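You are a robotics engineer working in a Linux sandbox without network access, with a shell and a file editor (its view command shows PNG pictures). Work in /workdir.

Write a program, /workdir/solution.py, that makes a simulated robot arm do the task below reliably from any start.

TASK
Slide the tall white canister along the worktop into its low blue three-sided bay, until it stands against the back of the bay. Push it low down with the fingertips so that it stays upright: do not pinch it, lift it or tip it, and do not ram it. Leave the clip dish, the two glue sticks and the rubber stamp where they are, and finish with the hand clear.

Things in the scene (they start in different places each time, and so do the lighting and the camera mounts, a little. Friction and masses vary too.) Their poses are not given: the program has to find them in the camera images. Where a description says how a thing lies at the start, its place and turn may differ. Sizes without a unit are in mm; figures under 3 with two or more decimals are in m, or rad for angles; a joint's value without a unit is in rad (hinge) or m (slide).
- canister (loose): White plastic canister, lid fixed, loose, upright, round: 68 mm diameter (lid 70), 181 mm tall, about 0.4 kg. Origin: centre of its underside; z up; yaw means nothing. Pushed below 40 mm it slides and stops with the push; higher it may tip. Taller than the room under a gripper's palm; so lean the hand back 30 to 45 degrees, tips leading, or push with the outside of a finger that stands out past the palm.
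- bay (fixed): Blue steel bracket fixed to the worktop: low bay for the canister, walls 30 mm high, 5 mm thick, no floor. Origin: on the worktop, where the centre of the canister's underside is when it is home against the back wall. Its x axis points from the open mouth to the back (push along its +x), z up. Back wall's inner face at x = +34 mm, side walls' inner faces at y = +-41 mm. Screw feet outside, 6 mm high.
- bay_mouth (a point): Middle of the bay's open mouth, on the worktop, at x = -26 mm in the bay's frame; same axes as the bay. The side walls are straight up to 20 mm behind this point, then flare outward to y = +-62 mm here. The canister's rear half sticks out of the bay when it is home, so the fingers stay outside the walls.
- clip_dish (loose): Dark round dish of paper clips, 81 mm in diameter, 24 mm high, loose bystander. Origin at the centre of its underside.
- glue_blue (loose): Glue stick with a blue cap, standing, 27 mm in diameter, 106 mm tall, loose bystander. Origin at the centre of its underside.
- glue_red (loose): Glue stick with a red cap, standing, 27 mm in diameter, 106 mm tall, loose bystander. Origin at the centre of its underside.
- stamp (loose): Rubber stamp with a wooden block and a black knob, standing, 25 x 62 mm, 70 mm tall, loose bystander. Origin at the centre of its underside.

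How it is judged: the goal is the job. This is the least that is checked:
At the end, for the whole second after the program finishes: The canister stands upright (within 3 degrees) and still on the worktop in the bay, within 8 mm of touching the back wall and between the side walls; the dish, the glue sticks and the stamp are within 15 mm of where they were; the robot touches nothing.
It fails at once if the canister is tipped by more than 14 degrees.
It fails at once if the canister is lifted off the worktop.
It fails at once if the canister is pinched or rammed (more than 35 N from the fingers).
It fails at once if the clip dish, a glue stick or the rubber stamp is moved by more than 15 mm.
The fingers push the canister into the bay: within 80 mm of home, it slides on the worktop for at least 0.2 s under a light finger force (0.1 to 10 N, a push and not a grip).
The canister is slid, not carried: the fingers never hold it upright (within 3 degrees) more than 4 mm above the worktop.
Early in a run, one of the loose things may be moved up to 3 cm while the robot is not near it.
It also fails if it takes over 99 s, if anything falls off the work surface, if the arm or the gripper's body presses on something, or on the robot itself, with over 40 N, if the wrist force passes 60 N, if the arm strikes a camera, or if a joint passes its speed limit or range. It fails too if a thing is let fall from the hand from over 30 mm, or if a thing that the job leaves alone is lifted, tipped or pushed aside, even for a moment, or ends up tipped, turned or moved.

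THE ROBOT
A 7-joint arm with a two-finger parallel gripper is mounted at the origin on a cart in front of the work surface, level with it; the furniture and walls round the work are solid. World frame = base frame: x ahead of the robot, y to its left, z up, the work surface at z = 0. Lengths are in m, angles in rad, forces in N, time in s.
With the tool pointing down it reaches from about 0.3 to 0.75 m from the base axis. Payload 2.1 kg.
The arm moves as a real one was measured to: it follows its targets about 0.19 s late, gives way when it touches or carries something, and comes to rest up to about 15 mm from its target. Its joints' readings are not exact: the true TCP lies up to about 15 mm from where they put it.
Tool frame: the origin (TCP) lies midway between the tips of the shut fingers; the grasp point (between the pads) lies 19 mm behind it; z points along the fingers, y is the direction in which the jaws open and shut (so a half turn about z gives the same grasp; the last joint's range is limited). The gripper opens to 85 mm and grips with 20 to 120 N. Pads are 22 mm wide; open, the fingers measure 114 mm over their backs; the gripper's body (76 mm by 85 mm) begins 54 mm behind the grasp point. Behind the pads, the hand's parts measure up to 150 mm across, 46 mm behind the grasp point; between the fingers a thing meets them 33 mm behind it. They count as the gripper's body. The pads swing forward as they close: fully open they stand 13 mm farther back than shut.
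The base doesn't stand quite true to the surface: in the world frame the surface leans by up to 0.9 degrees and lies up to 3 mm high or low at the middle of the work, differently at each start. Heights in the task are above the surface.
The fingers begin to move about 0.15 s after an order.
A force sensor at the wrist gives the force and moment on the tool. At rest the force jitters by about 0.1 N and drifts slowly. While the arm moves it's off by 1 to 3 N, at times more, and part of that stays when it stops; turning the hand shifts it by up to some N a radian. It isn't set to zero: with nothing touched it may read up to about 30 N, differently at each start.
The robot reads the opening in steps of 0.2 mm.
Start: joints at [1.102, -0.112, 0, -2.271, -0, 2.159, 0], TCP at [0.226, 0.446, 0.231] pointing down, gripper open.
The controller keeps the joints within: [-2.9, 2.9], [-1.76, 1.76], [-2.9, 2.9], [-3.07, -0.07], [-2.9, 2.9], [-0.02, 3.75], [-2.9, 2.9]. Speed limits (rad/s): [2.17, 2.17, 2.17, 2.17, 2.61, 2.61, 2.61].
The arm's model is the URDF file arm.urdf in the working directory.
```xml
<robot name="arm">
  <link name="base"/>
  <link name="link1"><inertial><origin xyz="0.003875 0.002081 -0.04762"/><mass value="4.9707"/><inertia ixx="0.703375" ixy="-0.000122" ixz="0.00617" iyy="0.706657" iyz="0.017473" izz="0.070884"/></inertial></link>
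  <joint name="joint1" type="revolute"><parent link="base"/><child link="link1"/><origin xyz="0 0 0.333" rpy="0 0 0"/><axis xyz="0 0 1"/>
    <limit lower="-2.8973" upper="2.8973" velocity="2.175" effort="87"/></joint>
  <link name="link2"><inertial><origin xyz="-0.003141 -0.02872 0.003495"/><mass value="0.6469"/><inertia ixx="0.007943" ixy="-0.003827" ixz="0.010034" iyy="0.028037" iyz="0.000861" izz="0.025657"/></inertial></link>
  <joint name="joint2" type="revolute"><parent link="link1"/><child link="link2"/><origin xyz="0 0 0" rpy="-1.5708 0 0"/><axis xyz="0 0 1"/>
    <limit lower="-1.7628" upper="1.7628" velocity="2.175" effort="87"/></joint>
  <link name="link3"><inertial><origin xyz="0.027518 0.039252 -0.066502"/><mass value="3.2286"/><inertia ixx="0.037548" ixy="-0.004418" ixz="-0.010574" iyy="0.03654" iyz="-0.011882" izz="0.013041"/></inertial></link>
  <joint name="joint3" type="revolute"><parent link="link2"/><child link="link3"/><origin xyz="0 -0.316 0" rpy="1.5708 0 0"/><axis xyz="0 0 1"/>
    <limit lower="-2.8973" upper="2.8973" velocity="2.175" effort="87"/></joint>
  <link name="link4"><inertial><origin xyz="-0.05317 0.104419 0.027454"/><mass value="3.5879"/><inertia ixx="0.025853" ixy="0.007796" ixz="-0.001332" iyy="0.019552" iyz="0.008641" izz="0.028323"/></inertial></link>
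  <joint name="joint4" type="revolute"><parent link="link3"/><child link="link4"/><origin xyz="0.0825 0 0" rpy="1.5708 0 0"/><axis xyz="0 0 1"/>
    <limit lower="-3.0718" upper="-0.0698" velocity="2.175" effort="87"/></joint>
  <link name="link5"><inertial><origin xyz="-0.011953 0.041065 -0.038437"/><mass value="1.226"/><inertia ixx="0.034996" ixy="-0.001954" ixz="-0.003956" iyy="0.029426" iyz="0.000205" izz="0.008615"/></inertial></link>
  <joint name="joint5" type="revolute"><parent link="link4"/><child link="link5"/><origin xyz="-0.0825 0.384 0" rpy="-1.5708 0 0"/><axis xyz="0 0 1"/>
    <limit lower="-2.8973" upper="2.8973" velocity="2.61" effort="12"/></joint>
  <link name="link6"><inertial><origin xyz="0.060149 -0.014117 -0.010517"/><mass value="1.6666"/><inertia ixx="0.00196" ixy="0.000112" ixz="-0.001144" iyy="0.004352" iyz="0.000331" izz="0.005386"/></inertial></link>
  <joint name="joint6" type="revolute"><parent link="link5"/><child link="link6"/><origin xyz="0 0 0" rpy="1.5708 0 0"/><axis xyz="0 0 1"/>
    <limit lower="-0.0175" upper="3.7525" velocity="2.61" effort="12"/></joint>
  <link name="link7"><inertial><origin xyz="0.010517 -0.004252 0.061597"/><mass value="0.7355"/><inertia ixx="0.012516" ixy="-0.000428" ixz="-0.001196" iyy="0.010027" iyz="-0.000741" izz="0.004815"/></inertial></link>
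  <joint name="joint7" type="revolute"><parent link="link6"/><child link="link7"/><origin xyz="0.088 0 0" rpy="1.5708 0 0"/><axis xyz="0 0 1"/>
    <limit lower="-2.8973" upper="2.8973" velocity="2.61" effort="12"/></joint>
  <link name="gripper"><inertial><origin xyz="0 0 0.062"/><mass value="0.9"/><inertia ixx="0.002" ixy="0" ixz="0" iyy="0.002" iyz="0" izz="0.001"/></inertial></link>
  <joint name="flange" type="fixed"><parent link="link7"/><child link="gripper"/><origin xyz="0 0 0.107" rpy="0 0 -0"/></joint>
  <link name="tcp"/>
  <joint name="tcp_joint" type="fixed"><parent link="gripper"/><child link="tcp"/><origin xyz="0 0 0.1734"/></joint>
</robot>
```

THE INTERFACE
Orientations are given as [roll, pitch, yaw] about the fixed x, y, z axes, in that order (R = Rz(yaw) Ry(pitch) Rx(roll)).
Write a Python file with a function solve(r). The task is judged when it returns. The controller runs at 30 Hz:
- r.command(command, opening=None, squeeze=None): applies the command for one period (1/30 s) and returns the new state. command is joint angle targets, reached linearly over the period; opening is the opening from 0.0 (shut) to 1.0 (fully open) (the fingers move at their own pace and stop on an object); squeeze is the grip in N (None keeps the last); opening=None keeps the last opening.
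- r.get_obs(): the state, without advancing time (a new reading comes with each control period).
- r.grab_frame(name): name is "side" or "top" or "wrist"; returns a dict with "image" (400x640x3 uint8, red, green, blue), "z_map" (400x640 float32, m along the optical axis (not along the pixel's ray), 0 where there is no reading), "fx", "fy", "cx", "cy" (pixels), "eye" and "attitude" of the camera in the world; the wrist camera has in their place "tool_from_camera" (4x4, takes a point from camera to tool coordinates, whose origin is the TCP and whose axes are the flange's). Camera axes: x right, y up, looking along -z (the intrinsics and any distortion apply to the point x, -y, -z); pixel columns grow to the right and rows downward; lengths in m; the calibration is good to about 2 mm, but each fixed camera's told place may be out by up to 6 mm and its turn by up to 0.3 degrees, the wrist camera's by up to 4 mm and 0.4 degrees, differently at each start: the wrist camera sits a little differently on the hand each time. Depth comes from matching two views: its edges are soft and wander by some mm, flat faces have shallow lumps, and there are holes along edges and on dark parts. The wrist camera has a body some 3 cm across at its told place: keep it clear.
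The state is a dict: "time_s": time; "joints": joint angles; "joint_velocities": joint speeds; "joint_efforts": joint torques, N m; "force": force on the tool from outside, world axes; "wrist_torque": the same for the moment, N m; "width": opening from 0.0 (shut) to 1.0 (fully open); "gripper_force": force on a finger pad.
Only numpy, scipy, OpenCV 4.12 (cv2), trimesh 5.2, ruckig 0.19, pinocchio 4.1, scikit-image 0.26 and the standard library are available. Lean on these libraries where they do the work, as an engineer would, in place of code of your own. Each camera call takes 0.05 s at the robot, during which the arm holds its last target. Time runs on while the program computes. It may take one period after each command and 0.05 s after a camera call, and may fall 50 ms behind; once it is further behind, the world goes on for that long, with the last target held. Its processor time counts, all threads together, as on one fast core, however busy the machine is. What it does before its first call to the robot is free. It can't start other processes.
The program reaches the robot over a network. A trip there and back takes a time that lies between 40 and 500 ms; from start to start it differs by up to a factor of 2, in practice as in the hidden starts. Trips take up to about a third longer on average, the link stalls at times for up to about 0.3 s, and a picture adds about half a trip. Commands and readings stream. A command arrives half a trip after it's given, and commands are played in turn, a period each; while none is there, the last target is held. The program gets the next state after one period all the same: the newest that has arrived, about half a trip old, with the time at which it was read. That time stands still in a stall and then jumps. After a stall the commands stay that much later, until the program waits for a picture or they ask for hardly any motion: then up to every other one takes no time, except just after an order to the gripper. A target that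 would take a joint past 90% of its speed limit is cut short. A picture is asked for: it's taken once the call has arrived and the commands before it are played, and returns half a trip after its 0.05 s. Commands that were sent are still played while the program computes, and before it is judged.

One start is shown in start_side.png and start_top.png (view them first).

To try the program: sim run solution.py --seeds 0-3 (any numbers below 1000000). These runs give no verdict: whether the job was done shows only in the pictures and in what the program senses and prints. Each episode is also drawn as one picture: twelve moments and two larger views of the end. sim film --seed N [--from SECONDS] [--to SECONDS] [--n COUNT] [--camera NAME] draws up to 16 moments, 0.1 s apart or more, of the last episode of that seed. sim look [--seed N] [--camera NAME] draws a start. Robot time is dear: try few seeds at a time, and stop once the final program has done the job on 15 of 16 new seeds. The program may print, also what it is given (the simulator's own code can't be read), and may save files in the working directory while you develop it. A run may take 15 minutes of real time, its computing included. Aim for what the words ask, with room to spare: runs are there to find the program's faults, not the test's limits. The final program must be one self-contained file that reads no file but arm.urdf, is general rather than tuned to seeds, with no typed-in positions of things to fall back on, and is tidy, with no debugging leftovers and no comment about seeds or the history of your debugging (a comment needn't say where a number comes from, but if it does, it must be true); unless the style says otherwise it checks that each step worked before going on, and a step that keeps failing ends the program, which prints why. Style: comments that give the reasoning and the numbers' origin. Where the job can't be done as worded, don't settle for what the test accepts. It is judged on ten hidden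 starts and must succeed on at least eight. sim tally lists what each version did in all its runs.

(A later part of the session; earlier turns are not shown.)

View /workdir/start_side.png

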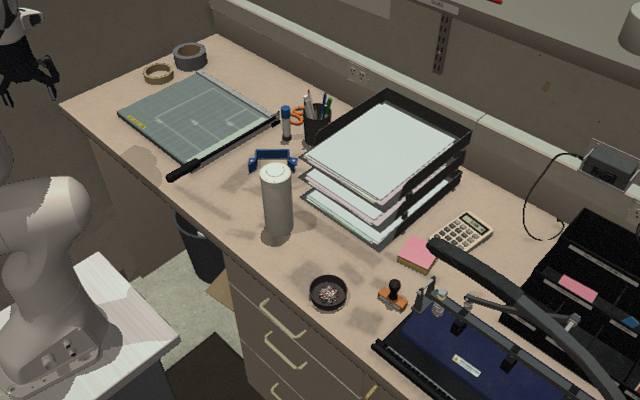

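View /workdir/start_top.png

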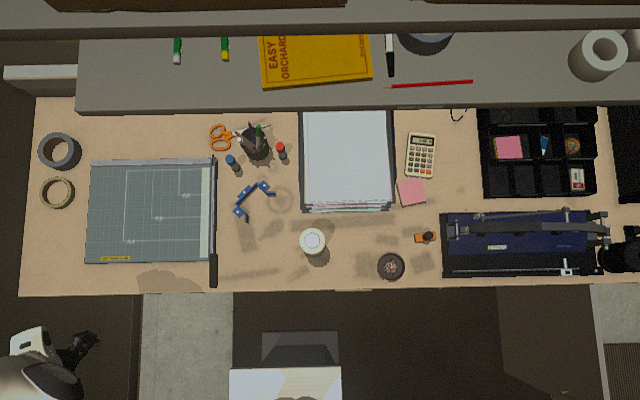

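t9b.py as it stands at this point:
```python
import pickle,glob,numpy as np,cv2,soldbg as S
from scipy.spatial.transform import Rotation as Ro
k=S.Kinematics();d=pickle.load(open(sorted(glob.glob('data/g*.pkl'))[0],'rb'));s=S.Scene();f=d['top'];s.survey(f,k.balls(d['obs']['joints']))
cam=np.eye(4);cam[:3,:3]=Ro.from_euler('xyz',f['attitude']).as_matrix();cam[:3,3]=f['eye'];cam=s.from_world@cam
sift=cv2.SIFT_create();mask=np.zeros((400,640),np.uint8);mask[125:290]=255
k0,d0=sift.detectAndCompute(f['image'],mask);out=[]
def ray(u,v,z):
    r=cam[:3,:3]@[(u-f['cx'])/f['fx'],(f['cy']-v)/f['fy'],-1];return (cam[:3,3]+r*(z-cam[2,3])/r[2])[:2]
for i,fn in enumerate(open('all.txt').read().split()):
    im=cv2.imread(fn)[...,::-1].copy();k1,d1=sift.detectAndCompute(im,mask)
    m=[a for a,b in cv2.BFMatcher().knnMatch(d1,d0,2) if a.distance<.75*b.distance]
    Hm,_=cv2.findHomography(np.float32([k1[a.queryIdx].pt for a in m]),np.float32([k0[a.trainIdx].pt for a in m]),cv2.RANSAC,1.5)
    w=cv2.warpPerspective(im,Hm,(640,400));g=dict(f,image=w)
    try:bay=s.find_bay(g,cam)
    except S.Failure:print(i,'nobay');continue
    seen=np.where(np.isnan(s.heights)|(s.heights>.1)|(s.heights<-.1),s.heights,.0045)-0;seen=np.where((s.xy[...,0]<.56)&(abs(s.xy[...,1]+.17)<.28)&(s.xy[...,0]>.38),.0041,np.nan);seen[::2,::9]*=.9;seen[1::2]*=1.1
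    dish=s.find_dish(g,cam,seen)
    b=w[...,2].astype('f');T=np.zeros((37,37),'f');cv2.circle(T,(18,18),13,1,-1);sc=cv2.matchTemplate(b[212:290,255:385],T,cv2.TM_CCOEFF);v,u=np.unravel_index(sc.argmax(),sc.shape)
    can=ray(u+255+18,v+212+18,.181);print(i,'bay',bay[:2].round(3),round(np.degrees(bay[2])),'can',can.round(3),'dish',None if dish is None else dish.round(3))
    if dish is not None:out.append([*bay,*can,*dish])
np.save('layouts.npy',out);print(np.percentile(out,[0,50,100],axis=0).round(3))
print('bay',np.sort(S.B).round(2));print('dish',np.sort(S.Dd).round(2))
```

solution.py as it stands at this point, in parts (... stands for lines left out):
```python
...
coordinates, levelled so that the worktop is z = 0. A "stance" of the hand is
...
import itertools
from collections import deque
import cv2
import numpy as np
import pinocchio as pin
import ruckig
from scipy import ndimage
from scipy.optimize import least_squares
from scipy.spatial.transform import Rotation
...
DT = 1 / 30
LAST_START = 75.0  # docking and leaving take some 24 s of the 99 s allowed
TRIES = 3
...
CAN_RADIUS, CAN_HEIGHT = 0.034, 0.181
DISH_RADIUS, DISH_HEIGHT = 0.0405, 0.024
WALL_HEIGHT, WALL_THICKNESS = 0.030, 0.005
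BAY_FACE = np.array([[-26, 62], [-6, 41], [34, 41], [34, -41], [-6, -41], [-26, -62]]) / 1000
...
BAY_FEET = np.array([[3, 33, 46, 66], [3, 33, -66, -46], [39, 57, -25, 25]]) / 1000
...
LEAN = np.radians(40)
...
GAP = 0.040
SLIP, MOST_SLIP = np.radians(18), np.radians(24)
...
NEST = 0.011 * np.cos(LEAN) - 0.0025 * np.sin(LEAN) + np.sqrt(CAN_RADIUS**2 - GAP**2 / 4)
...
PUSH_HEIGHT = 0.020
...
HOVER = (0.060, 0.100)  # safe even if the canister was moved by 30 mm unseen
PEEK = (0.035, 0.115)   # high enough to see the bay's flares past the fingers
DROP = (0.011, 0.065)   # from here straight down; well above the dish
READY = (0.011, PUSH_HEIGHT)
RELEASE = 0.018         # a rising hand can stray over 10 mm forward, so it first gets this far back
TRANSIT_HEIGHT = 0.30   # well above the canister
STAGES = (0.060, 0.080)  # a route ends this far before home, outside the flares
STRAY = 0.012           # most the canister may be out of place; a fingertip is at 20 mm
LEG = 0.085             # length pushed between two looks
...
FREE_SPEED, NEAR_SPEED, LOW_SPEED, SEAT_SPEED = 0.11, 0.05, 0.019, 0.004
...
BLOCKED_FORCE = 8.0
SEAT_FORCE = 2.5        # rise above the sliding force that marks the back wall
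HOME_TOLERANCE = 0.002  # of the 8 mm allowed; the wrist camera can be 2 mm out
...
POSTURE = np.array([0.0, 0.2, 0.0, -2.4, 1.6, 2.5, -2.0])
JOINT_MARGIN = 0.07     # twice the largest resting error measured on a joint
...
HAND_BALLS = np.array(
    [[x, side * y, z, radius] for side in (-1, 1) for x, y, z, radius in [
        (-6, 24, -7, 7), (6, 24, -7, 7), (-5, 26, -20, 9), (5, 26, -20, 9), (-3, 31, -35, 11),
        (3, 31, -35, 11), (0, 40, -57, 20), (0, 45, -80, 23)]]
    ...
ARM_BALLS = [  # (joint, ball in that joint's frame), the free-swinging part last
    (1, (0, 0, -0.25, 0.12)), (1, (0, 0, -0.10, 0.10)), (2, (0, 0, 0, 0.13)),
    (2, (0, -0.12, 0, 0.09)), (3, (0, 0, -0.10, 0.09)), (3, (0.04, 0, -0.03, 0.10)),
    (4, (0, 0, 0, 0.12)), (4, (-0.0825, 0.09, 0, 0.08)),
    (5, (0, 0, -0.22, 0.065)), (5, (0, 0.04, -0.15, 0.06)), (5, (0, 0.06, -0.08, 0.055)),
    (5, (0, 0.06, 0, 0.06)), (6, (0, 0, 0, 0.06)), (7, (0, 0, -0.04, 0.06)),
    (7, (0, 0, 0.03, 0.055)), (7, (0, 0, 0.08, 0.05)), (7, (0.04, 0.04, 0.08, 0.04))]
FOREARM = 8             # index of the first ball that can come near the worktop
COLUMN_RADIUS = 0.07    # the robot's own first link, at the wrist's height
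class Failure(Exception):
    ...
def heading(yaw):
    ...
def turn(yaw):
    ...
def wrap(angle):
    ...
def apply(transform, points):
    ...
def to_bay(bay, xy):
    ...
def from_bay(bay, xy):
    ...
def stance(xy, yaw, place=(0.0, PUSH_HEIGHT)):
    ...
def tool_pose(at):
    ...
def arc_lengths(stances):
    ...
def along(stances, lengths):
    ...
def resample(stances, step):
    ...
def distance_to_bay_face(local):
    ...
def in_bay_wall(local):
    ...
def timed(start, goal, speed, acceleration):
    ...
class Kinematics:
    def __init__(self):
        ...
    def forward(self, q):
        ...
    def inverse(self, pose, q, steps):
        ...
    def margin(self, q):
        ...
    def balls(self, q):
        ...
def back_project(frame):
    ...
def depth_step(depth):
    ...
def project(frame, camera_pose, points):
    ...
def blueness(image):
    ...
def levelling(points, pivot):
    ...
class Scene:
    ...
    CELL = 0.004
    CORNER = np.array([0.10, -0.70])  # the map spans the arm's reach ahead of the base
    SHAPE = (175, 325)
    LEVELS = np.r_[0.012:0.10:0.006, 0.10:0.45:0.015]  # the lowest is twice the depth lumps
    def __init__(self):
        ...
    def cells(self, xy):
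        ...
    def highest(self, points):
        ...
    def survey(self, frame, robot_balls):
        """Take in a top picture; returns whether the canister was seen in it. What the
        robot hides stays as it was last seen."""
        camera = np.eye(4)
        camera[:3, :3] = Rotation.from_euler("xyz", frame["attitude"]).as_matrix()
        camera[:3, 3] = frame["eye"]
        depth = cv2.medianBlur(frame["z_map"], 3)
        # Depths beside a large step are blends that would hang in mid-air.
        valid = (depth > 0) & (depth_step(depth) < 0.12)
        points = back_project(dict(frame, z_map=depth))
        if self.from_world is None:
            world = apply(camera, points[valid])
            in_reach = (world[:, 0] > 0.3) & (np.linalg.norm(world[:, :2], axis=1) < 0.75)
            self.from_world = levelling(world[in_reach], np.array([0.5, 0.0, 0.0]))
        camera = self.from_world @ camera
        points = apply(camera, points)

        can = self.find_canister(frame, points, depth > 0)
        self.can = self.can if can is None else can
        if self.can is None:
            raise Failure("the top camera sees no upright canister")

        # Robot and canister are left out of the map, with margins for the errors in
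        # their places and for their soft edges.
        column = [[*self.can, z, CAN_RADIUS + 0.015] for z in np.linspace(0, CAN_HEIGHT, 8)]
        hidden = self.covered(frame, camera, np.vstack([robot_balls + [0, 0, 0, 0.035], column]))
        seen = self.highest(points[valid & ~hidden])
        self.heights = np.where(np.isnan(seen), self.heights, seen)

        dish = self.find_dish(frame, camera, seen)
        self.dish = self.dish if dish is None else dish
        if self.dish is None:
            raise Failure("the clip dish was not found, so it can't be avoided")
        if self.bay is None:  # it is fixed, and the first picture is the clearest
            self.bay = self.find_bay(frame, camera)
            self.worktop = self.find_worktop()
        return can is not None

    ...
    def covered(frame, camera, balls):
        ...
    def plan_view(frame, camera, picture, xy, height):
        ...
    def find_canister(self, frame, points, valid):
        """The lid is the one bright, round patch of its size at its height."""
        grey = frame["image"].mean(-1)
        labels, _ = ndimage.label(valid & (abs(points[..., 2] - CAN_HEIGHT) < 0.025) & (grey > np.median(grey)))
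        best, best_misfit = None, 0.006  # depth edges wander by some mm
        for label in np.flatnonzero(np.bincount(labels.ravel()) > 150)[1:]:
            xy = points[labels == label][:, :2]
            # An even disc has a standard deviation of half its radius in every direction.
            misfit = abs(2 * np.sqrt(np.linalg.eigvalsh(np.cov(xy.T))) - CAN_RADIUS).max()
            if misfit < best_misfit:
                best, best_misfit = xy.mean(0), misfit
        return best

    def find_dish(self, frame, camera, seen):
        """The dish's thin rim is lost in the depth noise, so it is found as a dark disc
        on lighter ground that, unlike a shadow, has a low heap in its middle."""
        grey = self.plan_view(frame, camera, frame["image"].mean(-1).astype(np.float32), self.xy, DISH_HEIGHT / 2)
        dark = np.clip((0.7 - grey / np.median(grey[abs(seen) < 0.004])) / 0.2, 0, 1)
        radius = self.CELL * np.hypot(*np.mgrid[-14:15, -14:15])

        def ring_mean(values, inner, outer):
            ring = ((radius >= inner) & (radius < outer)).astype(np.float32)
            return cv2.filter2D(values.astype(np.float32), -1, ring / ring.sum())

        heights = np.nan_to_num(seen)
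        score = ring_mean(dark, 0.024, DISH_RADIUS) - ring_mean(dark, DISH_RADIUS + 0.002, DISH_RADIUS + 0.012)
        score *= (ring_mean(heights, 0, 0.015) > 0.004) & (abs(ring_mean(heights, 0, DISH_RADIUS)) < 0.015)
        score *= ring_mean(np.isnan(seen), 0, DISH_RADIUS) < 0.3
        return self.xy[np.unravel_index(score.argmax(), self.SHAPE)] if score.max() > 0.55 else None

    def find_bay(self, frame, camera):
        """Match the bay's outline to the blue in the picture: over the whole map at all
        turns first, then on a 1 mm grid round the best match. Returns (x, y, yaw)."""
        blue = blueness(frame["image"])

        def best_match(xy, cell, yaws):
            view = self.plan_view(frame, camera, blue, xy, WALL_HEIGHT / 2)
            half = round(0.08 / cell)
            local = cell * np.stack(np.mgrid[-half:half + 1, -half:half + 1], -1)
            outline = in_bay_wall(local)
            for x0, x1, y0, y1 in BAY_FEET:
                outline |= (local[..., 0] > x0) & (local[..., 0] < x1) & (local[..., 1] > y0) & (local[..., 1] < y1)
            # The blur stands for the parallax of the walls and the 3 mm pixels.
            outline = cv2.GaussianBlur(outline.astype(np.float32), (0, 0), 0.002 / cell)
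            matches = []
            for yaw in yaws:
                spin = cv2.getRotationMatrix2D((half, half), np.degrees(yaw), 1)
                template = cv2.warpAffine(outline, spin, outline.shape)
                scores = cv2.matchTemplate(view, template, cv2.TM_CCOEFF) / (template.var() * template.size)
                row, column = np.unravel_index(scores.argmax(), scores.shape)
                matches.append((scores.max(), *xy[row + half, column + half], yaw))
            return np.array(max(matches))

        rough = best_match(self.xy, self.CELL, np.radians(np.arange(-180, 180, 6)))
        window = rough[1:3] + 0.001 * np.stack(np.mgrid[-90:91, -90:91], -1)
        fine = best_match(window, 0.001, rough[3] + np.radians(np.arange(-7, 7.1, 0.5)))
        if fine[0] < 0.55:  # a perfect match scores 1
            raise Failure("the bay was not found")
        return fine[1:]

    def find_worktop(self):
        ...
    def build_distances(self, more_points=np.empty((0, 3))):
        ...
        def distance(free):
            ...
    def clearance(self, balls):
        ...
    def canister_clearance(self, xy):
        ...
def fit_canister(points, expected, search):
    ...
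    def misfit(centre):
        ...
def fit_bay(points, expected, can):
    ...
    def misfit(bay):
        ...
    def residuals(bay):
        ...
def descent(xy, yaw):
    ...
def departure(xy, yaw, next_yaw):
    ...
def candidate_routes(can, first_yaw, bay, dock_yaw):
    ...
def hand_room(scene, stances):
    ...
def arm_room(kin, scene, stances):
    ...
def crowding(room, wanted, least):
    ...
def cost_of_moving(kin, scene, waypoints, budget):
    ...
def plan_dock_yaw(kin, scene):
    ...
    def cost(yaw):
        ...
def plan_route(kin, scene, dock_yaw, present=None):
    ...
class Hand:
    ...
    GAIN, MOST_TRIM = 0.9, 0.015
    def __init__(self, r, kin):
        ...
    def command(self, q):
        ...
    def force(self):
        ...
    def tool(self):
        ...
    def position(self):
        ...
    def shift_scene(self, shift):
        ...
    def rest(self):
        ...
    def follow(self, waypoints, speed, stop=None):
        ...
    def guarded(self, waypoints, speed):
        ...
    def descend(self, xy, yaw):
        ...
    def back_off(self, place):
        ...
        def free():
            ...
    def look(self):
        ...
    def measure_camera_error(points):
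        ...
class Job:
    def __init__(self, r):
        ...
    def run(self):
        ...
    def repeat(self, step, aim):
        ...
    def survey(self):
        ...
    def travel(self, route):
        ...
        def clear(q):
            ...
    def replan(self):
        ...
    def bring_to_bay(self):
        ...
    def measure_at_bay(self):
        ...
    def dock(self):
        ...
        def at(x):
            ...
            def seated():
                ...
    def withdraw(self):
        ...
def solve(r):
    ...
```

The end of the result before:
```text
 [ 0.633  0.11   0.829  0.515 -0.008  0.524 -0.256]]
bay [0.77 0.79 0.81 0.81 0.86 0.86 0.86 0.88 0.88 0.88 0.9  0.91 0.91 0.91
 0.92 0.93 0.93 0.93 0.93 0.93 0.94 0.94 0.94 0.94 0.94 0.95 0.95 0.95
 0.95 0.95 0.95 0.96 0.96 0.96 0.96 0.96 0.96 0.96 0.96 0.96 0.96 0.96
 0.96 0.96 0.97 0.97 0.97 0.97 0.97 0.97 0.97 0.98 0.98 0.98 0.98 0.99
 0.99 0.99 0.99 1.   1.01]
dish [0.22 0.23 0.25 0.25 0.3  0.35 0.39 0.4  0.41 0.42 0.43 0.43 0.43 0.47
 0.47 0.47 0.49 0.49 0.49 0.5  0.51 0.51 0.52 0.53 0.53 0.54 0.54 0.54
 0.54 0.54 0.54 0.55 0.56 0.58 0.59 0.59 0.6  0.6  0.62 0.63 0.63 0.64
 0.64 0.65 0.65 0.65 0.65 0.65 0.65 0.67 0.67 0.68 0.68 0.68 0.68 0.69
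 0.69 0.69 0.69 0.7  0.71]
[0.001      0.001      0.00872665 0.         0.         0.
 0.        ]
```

```bash
cd /workdir; python3 - <<'E'
exec(open('ed.py').read())
rep("cv2.matchTemplate(view, template, cv2.TM_CCOEFF) / (template.var() * template.size)","cv2.matchTemplate(view, template, cv2.TM_CCOEFF_NORMED)")
rep("if fine[0] < 0.55:","if fine[0] < 0.6:")
save()
t=s.replace("        if fine[0] < 0.6:","""        B.append(fine[0]);u,v,_=project(frame,camera,np.r_[fine[1:3],0]);cv2.circle(blue,(int(u),int(v)),34,0,-1);Dd.append(best_match(self.xy, self.CELL, np.radians(np.arange(-180, 180, 12)))[0]/rough[0])
        if fine[0] < 0.6:""")+"\nB=[];Dd=[]\n"
open('soldbg.py','w').write(t)
E
python3 t9b.py | tail -11; python3 -c "
import numpy as np;print(abs(np.load('l0.npy')-np.load('layouts.npy')).max(0))"
```

```text
[0.001      0.001      0.00872665 0.         0.         0.
 0.        ]
Traceback (most recent call last):
  File "/workdir/t9b.py", line 3, in <module>
    k=S.Kinematics();d=pickle.load(open(sorted(glob.glob('data/g*.pkl'))[0],'rb'));s=S.Scene();f=d['top'];s.survey(f,k.balls(d['obs']['joints']))
                                                                                                          ~~~~~~~~^^^^^^^^^^^^^^^^^^^^^^^^^^^^^^^
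  File "/workdir/soldbg.py", line 325, in survey
    self.bay = self.find_bay(frame, camera)
               ~~~~~~~~~~~~~^^^^^^^^^^^^^^^
  File "/workdir/soldbg.py", line 400, in find_bay
    raise Failure("the bay was not found")
soldbg.Failure: the bay was not found
```

```bash
cd /workdir; python3 - <<'E'
exec(open('ed.py').read())
rep('''            matches = []
''','''            # The score is covariance over mean variance, so large blue things count against a match.
            spread = cv2.blur(view**2, outline.shape) - cv2.blur(view, outline.shape)**2
            scale = outline.size * (spread[half:-half, half:-half] + outline.var()) / 2
            matches = []
''')
rep("cv2.matchTemplate(view, template, cv2.TM_CCOEFF_NORMED)","cv2.matchTemplate(view, template, cv2.TM_CCOEFF) / scale")
rep("if fine[0] < 0.6:","if fine[0] < 0.55:")
save()
t=s.replace("        if fine[0] < 0.55:","""        B.append(fine[0]);u,v,_=project(frame,camera,np.r_[fine[1:3],0]);cv2.circle(blue,(int(u),int(v)),34,0,-1);Dd.append(best_match(self.xy, self.CELL, np.radians(np.arange(-180, 180, 12)))[0])
        if fine[0] < 0.55:""")+"\nB=[];Dd=[]\n"
open('soldbg.py','w').write(t)
E
python3 t9b.py | tail -11; python3 -c "
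import numpy as np;print(abs(np.load('l0.npy')-np.load('layouts.npy')).max(0))"
```

```text
 [ 0.633  0.11   0.829  0.515 -0.008  0.524 -0.256]]
bay [0.87 0.88 0.88 0.89 0.89 0.89 0.89 0.89 0.89 0.89 0.89 0.89 0.9  0.9
 0.9  0.9  0.9  0.9  0.9  0.9  0.9  0.9  0.9  0.9  0.9  0.9  0.9  0.9
 0.9  0.9  0.9  0.91 0.91 0.91 0.91 0.91 0.91 0.91 0.91 0.91 0.91 0.91
 0.91 0.91 0.91 0.91 0.91 0.91 0.91 0.91 0.91 0.92 0.92 0.92 0.92 0.92
 0.92 0.92 0.92 0.92 0.92]
dish [0.34 0.37 0.39 0.39 0.39 0.42 0.44 0.44 0.45 0.46 0.46 0.46 0.46 0.46
 0.46 0.46 0.46 0.46 0.46 0.47 0.47 0.47 0.47 0.47 0.47 0.47 0.47 0.47
 0.47 0.47 0.47 0.47 0.47 0.48 0.48 0.48 0.48 0.48 0.48 0.48 0.48 0.48
 0.48 0.48 0.48 0.48 0.48 0.48 0.48 0.48 0.48 0.48 0.48 0.48 0.49 0.49
 0.49 0.49 0.49 0.49 0.49]
[0.001      0.001      0.00872665 0.         0.         0.
 0.        ]
```

```bash
cd /workdir; sed -i 's/if fine\[0\] < 0.55:  # a perfect match scores 1/if fine[0] < 0.65:  # the bay scores about 0.9, other blue things up to 0.5/' solution.py; grep -n "fine\[0\]" solution.py; sim run solution.py --seeds 2000-2003
```

```text
401:        if fine[0] < 0.65:  # the bay scores about 0.9, other blue things up to 0.5
seed 2000: ran (64.23 s, 1.46 s of it while the program computed)
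  peaks (forces smoothed over 0.04 s; joint_speed as a share of its limit): {'wrist_N': 6.4, 'joint_speed': 0.38}
  printed:
    route: 154 mm, yaw 57 to 53, docking at 36 deg; room for the hand 36 mm, for the canister 31 mm
    route: 161 mm, yaw 57 to 56, docking at 36 deg; room for the hand 31 mm, for the canister 32 mm
    canister 70.5 mm from the back wall, -7.8 mm off the bay's axis
    canister -2.2 mm from the back wall, 0.0 mm off the bay's axis
    done: the canister stands against the back of the bay
seed 2001: ran (68.45 s, 1.38 s of it while the program computed)
  peaks (forces smoothed over 0.04 s; joint_speed as a share of its limit): {'wrist_N': 7.6, 'joint_speed': 0.4}
  printed:
    route: 235 mm, yaw 76 to 48, docking at 48 deg; room for the hand 24 mm, for the canister 30 mm
    route: 220 mm, yaw 76 to 48, docking at 48 deg; room for the hand 24 mm, for the canister 27 mm
    canister 69.5 mm from the back wall, 0.8 mm off the bay's axis
    canister -1.9 mm from the back wall, -0.4 mm off the bay's axis
    done: the canister stands against the back of the bay
seed 2002: ran (13.55 s, 0.93 s of it while the program computed)
  peaks (forces smoothed over 0.04 s; joint_speed as a share of its limit): {'wrist_N': 1.65, 'joint_speed': 0.38}
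  printed:
    route: 195 mm, yaw 76 to 53, docking at 27 deg; room for the hand 29 mm, for the canister 32 mm
    stopped: no route to the bay keeps clear of the other things
seed 2003: ran (73.16 s, 1.6 s of it while the program computed)
  peaks (forces smoothed over 0.04 s; joint_speed as a share of its limit): {'wrist_N': 6.48, 'joint_speed': 0.38}
  printed:
    route: 253 mm, yaw 37 to 37, docking at 37 deg; room for the hand 18 mm, for the canister 21 mm
    route: 303 mm, yaw 16 to 37, docking at 37 deg; room for the hand 13 mm, for the canister 21 mm
    route: 304 mm, yaw 16 to 37, docking at 37 deg; room for the hand 15 mm, for the canister 21 mm
    canister 85.7 mm from the back wall, 2.1 mm off the bay's axis
    canister -1.8 mm from the back wall, -3.0 mm off the bay's axis
    done: the canister stands against the back of the bay
seed 2000 drawn, picture: /workdir/pics/film_29_2000.png
seed 2001 drawn, picture: /workdir/pics/film_29_2001.png
seed 2002 drawn, picture: /workdir/pics/film_29_2002.png
seed 2003 drawn, picture: /workdir/pics/film_29_2003.png
4 run
```

```bash
cd /workdir; python3 - <<'E'
w=open('wrap.txt').read()
w=w.replace("    try:_solve(W())","""    pr=plan_route
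    def pr2(kin,sc,dy,present=None):
        pickle.dump((dict(sc.__dict__),dy,present),open('data/plan.pk','wb'));return pr(kin,sc,dy,present)
    globals()['plan_route']=pr2
    try:_solve(W())""")
open('wrap.txt','w').write(w)
E
cat solution.py wrap.txt > dev.py; sim run dev.py --seeds 2002; cat > t12.py <<'E'
import pickle,numpy as np,cv2,solution as S
np.set_printoptions(linewidth=200,suppress=True,precision=3)
d,dy,pres=pickle.load(open('data/plan.pk','rb'));s=S.Scene();s.__dict__.update(d);k=S.Kinematics();print(s.can,s.bay,s.dish,pres,s.canister_clearance(s.can[None]))
for fy in dy+np.radians(np.arange(-42,78,7)):
    a=[pres,*S.descent(s.can,fy),S.stance(s.can,fy)];st=S.resample(a,.01);h=S.hand_room(s,st);r=S.arm_room(k,s,S.resample(a,.02))
    n=0;ok=0;hh=[]
    for route,sl in S.candidate_routes(s.can,fy,s.bay,dy):
        room=s.canister_clearance(route[:,:2])
        if room.min()>=min(.01,room[0]-.002):hh.append(S.hand_room(s,S.resample([*route,*S.departure(route[-1,:2],route[-1,3],dy)],.01)).min())
    print(round(np.degrees(fy)),h.min().round(3),h.argmin(),len(h),r.min().round(3),len(hh),max(hh,default=0))
H=(s.distances==0).sum(-1);im=cv2.applyColorMap((H*6).astype('u1'),cv2.COLORMAP_TURBO)
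for c,r in((s.can,8),):cv2.circle(im,tuple(np.rint(s.cells(c))[::-1].astype(int).tolist()),r,(255,255,255))
cv2.imwrite('m.png',cv2.resize(im[::-1,::-1],None,fx=4,fy=4,interpolation=0))
E
python3 t12.py
```

View /workdir/m.png

```text
seed 2002: ran (13.72 s, 0.97 s of it while the program computed)
  peaks (forces smoothed over 0.04 s; joint_speed as a share of its limit): {'wrist_N': 1.64, 'joint_speed': 0.38}
  printed:
    [0.7]   can True [ 0.4994 -0.1221] dish [ 0.52  -0.276] bay [0.585 0.092 0.463]
    [1.0] route: 195 mm, yaw 76 to 53, docking at 27 deg; room for the hand 29 mm, for the canister 32 mm
    [9.8]   can False [ 0.4994 -0.1221] dish [ 0.52  -0.276] bay [0.585 0.092 0.463]
    [9.8]   fit-exp (hand frame) [-4.2 13.2] z 101.8 base [0.1 0.  7.8] cam [-2.1  2.6  0. ]
    [10.2] stopped: no route to the bay keeps clear of the other things
    [11.9] bay [0.585      0.092      0.46251225]
    [11.9] data/r1799219333207.pkl
seed 2002 drawn, picture: /workdir/pics/film_30_2002.png
1 run
[ 0.486 -0.123] [0.585 0.092 0.463] [ 0.52  -0.276] [ 0.484 -0.18   0.099  1.318] [0.001]
-16 -0.007 31 32 -1.0 0 0
-8 -0.007 29 30 -1.0 0 0
-1 -0.007 28 29 0.038 0 0
6 -0.003 27 28 0.042 0 0
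13 -0.003 25 26 0.042 0 0
20 0.002 24 25 0.052 0 0
27 0.004 23 24 0.071 0 0
34 0.007 21 22 0.08 0 0
40 0.015 20 21 0.08 0 0
48 0.018 19 20 0.08 0 0
55 0.021 17 18 0.08 0 0
62 0.025 16 17 0.08 0 0
68 0.029 15 16 0.08 0 0
76 0.028 13 15 0.076 0 0
83 0.029 13 15 0.057 0 0
90 0.027 14 16 0.042 0 0
96 0.026 15 17 0.039 0 0
104 0.017 8 18 0.025 0 0
```

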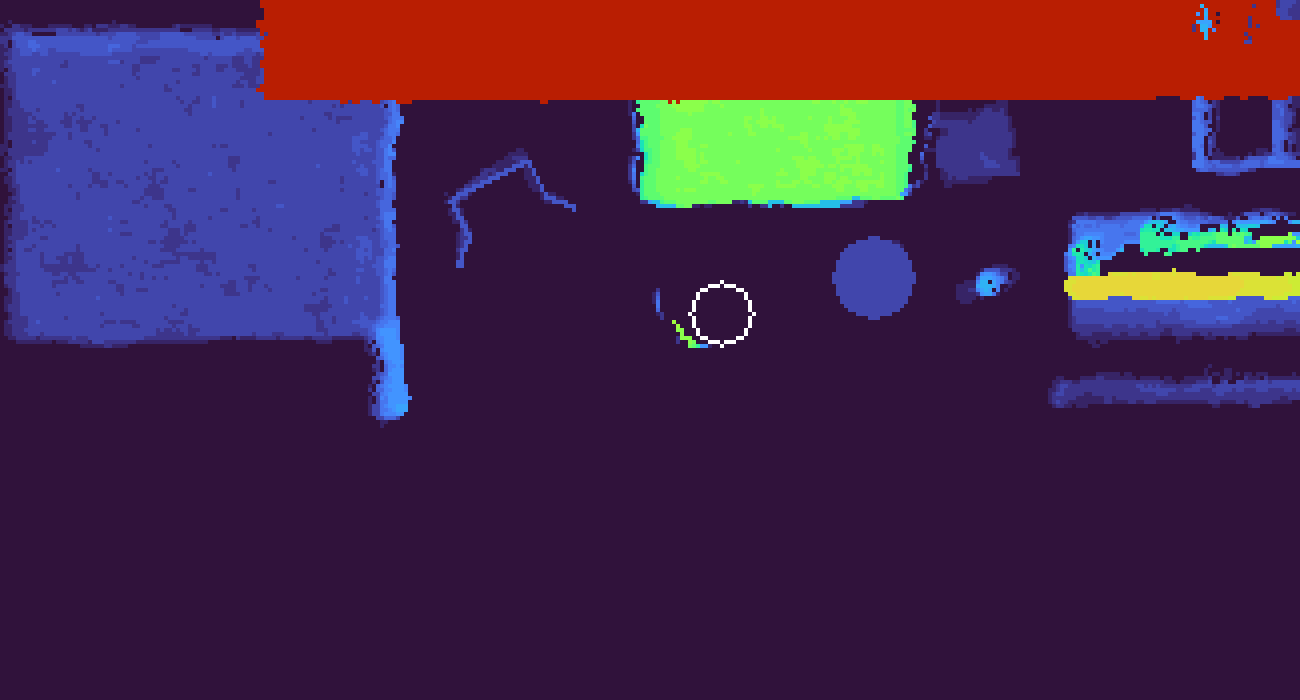

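```bash
cd /workdir; cat > t13.py <<'E'
import glob,pickle,numpy as np,cv2,solution as S
from scipy import ndimage
k=S.Kinematics()
def fc(self,frame,points,valid):
    grey=frame['image'].mean(-1);m=valid&(abs(points[...,2]-.181)<.025)&(grey>np.median(grey));labels,_=ndimage.label(m);o=[]
    for l in np.flatnonzero(np.bincount(labels.ravel())>150)[1:]:
        xy=points[labels==l][:,:2];e=2*np.sqrt(np.linalg.eigvalsh(np.cov(xy.T)))
        if abs(e-.034).max()<.02:o.append((xy.mean(0).round(3),(e*1e3).round(1),int(np.median(grey[labels==l]))))
    print(o,np.median(grey));cv2.imwrite('m.png',cv2.resize(np.hstack([frame['image'][180:320,250:450,::-1],np.dstack([m[180:320,250:450]*255]*3).astype('u1')]),None,fx=4,fy=4,interpolation=0));return old(self,frame,points,valid)
old=S.Scene.find_canister;S.Scene.find_canister=fc
for fn in sorted(glob.glob('data/r*.pkl'))[4:]:
    log,fr=pickle.load(open(fn,'rb'));s=S.Scene()
    for n,f,o,tb in fr:
        if n=='top':s.survey(f,k.balls(o['joints']))
E
python3 t13.py
```

View /workdir/m.png

```text
[(array([ 0.496, -0.103]), array([31.9, 34.2]), 217)] 120.66666666666667
[(array([ 0.512, -0.1  ]), array([33. , 34.3]), 213)] 118.33333333333333
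[(array([ 0.455, -0.189]), array([32.7, 33.2]), 217)] 127.66666666666667
[(array([ 0.462, -0.208]), array([31.8, 35.1]), 213)] 127.0
[(array([ 0.463, -0.209]), array([33. , 33.4]), 215)] 127.66666666666667
[(array([ 0.475, -0.034]), array([31.4, 34. ]), 198)] 106.66666666666667
[(array([ 0.466, -0.06 ]), array([30.4, 34.2]), 192)] 104.0
[(array([ 0.466, -0.06 ]), array([31.2, 33.9]), 195)] 105.0
[(array([ 0.47, -0.01]), array([31.3, 33.1]), 211)] 118.66666666666667
[(array([ 0.465, -0.036]), array([31.8, 34.5]), 207)] 116.0
[(array([ 0.464, -0.037]), array([32. , 34.9]), 208)] 117.0
[(array([ 0.516, -0.098]), array([32.8, 33.8]), 200)] 112.0
[(array([ 0.52, -0.07]), array([32.3, 35.2]), 193)] 110.0
[(array([ 0.482, -0.21 ]), array([32.3, 33.8]), 200)] 113.66666666666667
[(array([ 0.503, -0.216]), array([31.9, 32.9]), 194)] 111.66666666666667
[(array([ 0.475, -0.034]), array([31.4, 34. ]), 198)] 106.66666666666667
[(array([ 0.466, -0.06 ]), array([30.4, 34.2]), 192)] 104.0
[(array([ 0.466, -0.06 ]), array([31.2, 33.9]), 195)] 105.0
[(array([ 0.47, -0.01]), array([31.3, 33.1]), 211)] 118.66666666666667
[(array([ 0.465, -0.036]), array([31.8, 34.5]), 207)] 116.0
[(array([ 0.464, -0.037]), array([32. , 34.9]), 208)] 117.0
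[(array([ 0.459, -0.082]), array([29.5, 33.6]), 223)] 123.33333333333333
[(array([ 0.471, -0.107]), array([32.9, 34. ]), 219)] 122.0
[(array([ 0.444, -0.159]), array([31.8, 34.5]), 193)] 104.66666666666667
[(array([ 0.47 , -0.163]), array([33.3, 34.3]), 191)] 104.33333333333333
[(array([ 0.469, -0.163]), array([31.3, 34.3]), 192)] 104.33333333333333
[(array([ 0.516, -0.043]), array([32.1, 33.1]), 190)] 103.33333333333333
[(array([ 0.515, -0.043]), array([30.7, 34.1]), 192)] 104.0
[(array([ 0.459, -0.082]), array([29.5, 33.6]), 223)] 123.33333333333333
[(array([ 0.471, -0.107]), array([32.9, 34. ]), 219)] 122.0
[(array([ 0.455, -0.189]), array([32.7, 33.2]), 217)] 127.66666666666667
[(array([ 0.462, -0.21 ]), array([32.6, 34.4]), 213)] 127.0
[(array([ 0.461, -0.209]), array([32.6, 34.1]), 215)] 127.66666666666667
[(array([ 0.444, -0.159]), array([31.8, 34.5]), 193)] 104.66666666666667
[(array([ 0.47 , -0.163]), array([32.2, 34.2]), 191)] 104.33333333333333
[(array([ 0.469, -0.163]), array([32.4, 34.5]), 192)] 104.33333333333333
[(array([ 0.499, -0.122]), array([32., 34.]), 199)] 109.66666666666667
[(array([ 0.49 , -0.102]), array([22.1, 34.4]), 193)] 107.33333333333333
```

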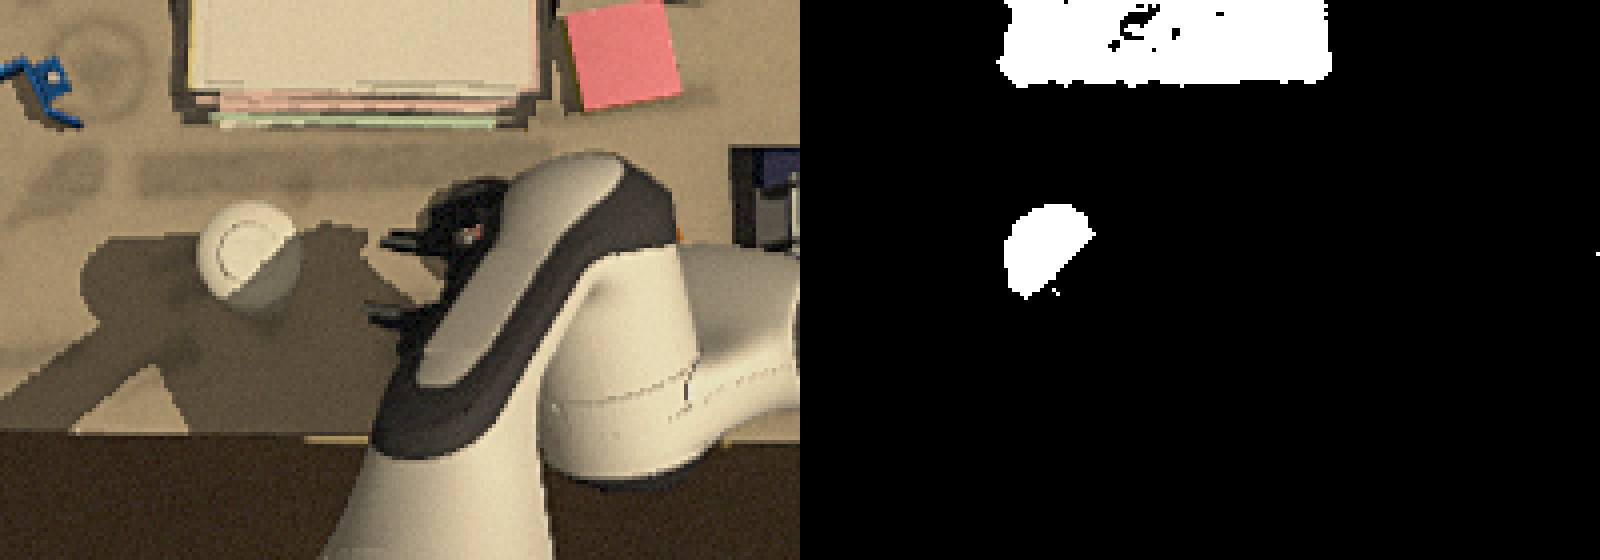

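```bash
cd /workdir; python3 - <<'E'
exec(open('ed.py').read())
rep('''        """The lid is the one bright, round patch of its size at its height."""
        grey = frame["image"].mean(-1)
        labels, _ = ndimage.label(valid & (abs(points[..., 2] - CAN_HEIGHT) < 0.025) & (grey > np.median(grey)))
        best, best_misfit = None, 0.006  # depth edges wander by some mm
''','''        """The lid is the one round patch of its size at its height; None if there is none."""
        grey = frame["image"].mean(-1)
        light = grey > 0.4 * np.median(grey)  # the lid even in shadow, but not the black gripper
        labels, _ = ndimage.label(valid & light & (abs(points[..., 2] - CAN_HEIGHT) < 0.025))
        best, best_misfit = None, 0.008  # depth edges wander by some mm
''')
rep('''        # their places and for their soft edges.
        column = [[*self.can, z, CAN_RADIUS + 0.015] for z in np.linspace(0, CAN_HEIGHT, 8)]
''','''        # their places and for their soft edges. Unseen, the canister may be 30 mm off.
        margin = 0.045 if can is None else 0.015
        column = [[*self.can, z, CAN_RADIUS + margin] for z in np.linspace(0, CAN_HEIGHT, 8)]
''')
rep('''        return self.xy[np.unravel_index(score.argmax()''','''        if self.dish is not None:  # it is moved by 30 mm at most; anything further off is the arm's shadow
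            score *= np.linalg.norm(self.xy - self.dish, axis=-1) < 0.04
        return self.xy[np.unravel_index(score.argmax()''')
save()
E
sed -i 's/grey>np.median(grey)/grey>.4*np.median(grey)/' t13.py; python3 t13.py | cut -c1-150 | tail -22; sim run solution.py --seeds 2002,3000-3002
```

```text
[(array([ 0.466, -0.06 ]), array([30.4, 34.2]), 192)] 104.0
[(array([ 0.466, -0.06 ]), array([31.2, 34. ]), 195)] 105.0
[(array([ 0.47, -0.01]), array([31.3, 33.1]), 211)] 118.66666666666667
[(array([ 0.465, -0.036]), array([32. , 34.6]), 206)] 116.0
[(array([ 0.464, -0.037]), array([32. , 35.2]), 208)] 117.0
[(array([ 0.459, -0.082]), array([29.5, 33.6]), 223)] 123.33333333333333
[(array([ 0.471, -0.107]), array([32.9, 34.2]), 219)] 122.0
[(array([ 0.444, -0.159]), array([31.8, 34.7]), 193)] 104.66666666666667
[(array([ 0.47 , -0.163]), array([33.1, 35.3]), 191)] 104.33333333333333
[(array([ 0.469, -0.163]), array([31.1, 35. ]), 192)] 104.33333333333333
[(array([ 0.516, -0.043]), array([32.2, 33.1]), 190)] 103.33333333333333
[(array([ 0.515, -0.043]), array([30.8, 34.1]), 192)] 104.0
[(array([ 0.459, -0.082]), array([29.5, 33.6]), 223)] 123.33333333333333
[(array([ 0.471, -0.107]), array([32.9, 34.2]), 219)] 122.0
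[(array([ 0.455, -0.188]), array([32.8, 33.1]), 216)] 127.66666666666667
[(array([ 0.462, -0.209]), array([32.5, 34.7]), 213)] 127.0
[(array([ 0.461, -0.209]), array([32.7, 34.1]), 215)] 127.66666666666667
[(array([ 0.444, -0.159]), array([31.8, 34.7]), 193)] 104.66666666666667
[(array([ 0.47 , -0.163]), array([32.1, 34.6]), 191)] 104.33333333333333
[(array([ 0.469, -0.163]), array([32.4, 34.8]), 191)] 104.33333333333333
[(array([ 0.499, -0.122]), array([32., 34.]), 199)] 109.66666666666667
[(array([ 0.484, -0.107]), array([30.9, 33.4]), 181)] 107.33333333333333
seed 2002: ran (68.68 s, 1.49 s of it while the program computed)
  peaks (forces smoothed over 0.04 s; joint_speed as a share of its limit): {'wrist_N': 6.9, 'joint_speed': 0.38}
  printed:
    route: 195 mm, yaw 76 to 53, docking at 27 deg; room for the hand 29 mm, for the canister 32 mm
    route: 180 mm, yaw 68 to 51, docking at 27 deg; room for the hand 39 mm, for the canister 31 mm
    canister 70.1 mm from the back wall, -5.2 mm off the bay's axis
    canister -2.0 mm from the back wall, -0.8 mm off the bay's axis
    done: the canister stands against the back of the bay
seed 3000: ran (63.42 s, 1.5 s of it while the program computed)
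  peaks (forces smoothed over 0.04 s; joint_speed as a share of its limit): {'wrist_N': 5.72, 'joint_speed': 0.38}
  printed:
    route: 207 mm, yaw 62 to 27, docking at 27 deg; room for the hand 64 mm, for the canister 32 mm
    route: 219 mm, yaw 62 to 28, docking at 27 deg; room for the hand 67 mm, for the canister 31 mm
    canister 68.8 mm from the back wall, -1.3 mm off the bay's axis
    canister -2.2 mm from the back wall, 0.5 mm off the bay's axis
    done: the canister stands against the back of the bay
seed 3001: ran (63.65 s, 1.45 s of it while the program computed)
  peaks (forces smoothed over 0.04 s; joint_speed as a share of its limit): {'wrist_N': 7.01, 'joint_speed': 0.39}
  printed:
    route: 163 mm, yaw 63 to 42, docking at 42 deg; room for the hand 50 mm, for the canister 29 mm
    route: 137 mm, yaw 49 to 42, docking at 42 deg; room for the hand 49 mm, for the canister 32 mm
    canister 69.0 mm from the back wall, -1.0 mm off the bay's axis
    canister -2.1 mm from the back wall, 0.6 mm off the bay's axis
    done: the canister stands against the back of the bay
seed 3002: ran (58.33 s, 1.38 s of it while the program computed)
  peaks (forces smoothed over 0.04 s; joint_speed as a share of its limit): {'wrist_N': 6.01, 'joint_speed': 0.38}
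  printed:
    route: 135 mm, yaw 83 to 60, docking at 34 deg; room for the hand 37 mm, for the canister 29 mm
    route: 120 mm, yaw 69 to 55, docking at 34 deg; room for the hand 42 mm, for the canister 31 mm
    canister 67.6 mm from the back wall, -4.1 mm off the bay's axis
    canister -2.2 mm from the back wall, -1.0 mm off the bay's axis
    done: the canister stands against the back of the bay
seed 2002 drawn, picture: /workdir/pics/film_34_2002.png
seed 3000 drawn, picture: /workdir/pics/film_34_3000.png
seed 3001 drawn, picture: /workdir/pics/film_34_3001.png
seed 3002 drawn, picture: /workdir/pics/film_34_3002.png
4 run
```

```bash
cd /workdir; sim run solution.py --seeds 3003-3006 | grep -v drawn
```

View /workdir/pics/film_34_3002.png

```text
seed 3003: ran (59.35 s, 1.47 s of it while the program computed)
  peaks (forces smoothed over 0.04 s; joint_speed as a share of its limit): {'wrist_N': 6.56, 'joint_speed': 0.39}
  printed:
    route: 147 mm, yaw 55 to 41, docking at 41 deg; room for the hand 36 mm, for the canister 31 mm
    route: 147 mm, yaw 55 to 56, docking at 41 deg; room for the hand 32 mm, for the canister 31 mm
    canister 70.2 mm from the back wall, -3.1 mm off the bay's axis
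    canister -2.2 mm from the back wall, -1.0 mm off the bay's axis
    done: the canister stands against the back of the bay
seed 3004: ran (63.37 s, 1.38 s of it while the program computed)
  peaks (forces smoothed over 0.04 s; joint_speed as a share of its limit): {'wrist_N': 6.94, 'joint_speed': 0.38}
  printed:
    route: 163 mm, yaw 73 to 61, docking at 38 deg; room for the hand 37 mm, for the canister 33 mm
    route: 137 mm, yaw 66 to 58, docking at 38 deg; room for the hand 38 mm, for the canister 32 mm
    canister 67.0 mm from the back wall, -5.6 mm off the bay's axis
    canister -2.1 mm from the back wall, -1.2 mm off the bay's axis
    done: the canister stands against the back of the bay
seed 3005: ran (11.74 s, 0.98 s of it while the program computed)
  peaks (forces smoothed over 0.04 s; joint_speed as a share of its limit): {'wrist_N': 1.37, 'joint_speed': 0.38}
  printed:
    route: 35 mm, yaw 50 to 35, docking at 29 deg; room for the hand 32 mm, for the canister 31 mm
    stopped: no route to the bay keeps clear of the other things
seed 3006: ran (61.32 s, 1.44 s of it while the program computed)
  peaks (forces smoothed over 0.04 s; joint_speed as a share of its limit): {'wrist_N': 7.56, 'joint_speed': 0.38}
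  printed:
    route: 189 mm, yaw 73 to 66, docking at 37 deg; room for the hand 24 mm, for the canister 27 mm
    route: 164 mm, yaw 72 to 65, docking at 37 deg; room for the hand 25 mm, for the canister 28 mm
    canister 63.2 mm from the back wall, -0.8 mm off the bay's axis
    canister -2.1 mm from the back wall, -2.0 mm off the bay's axis
    done: the canister stands against the back of the bay
4 run
```

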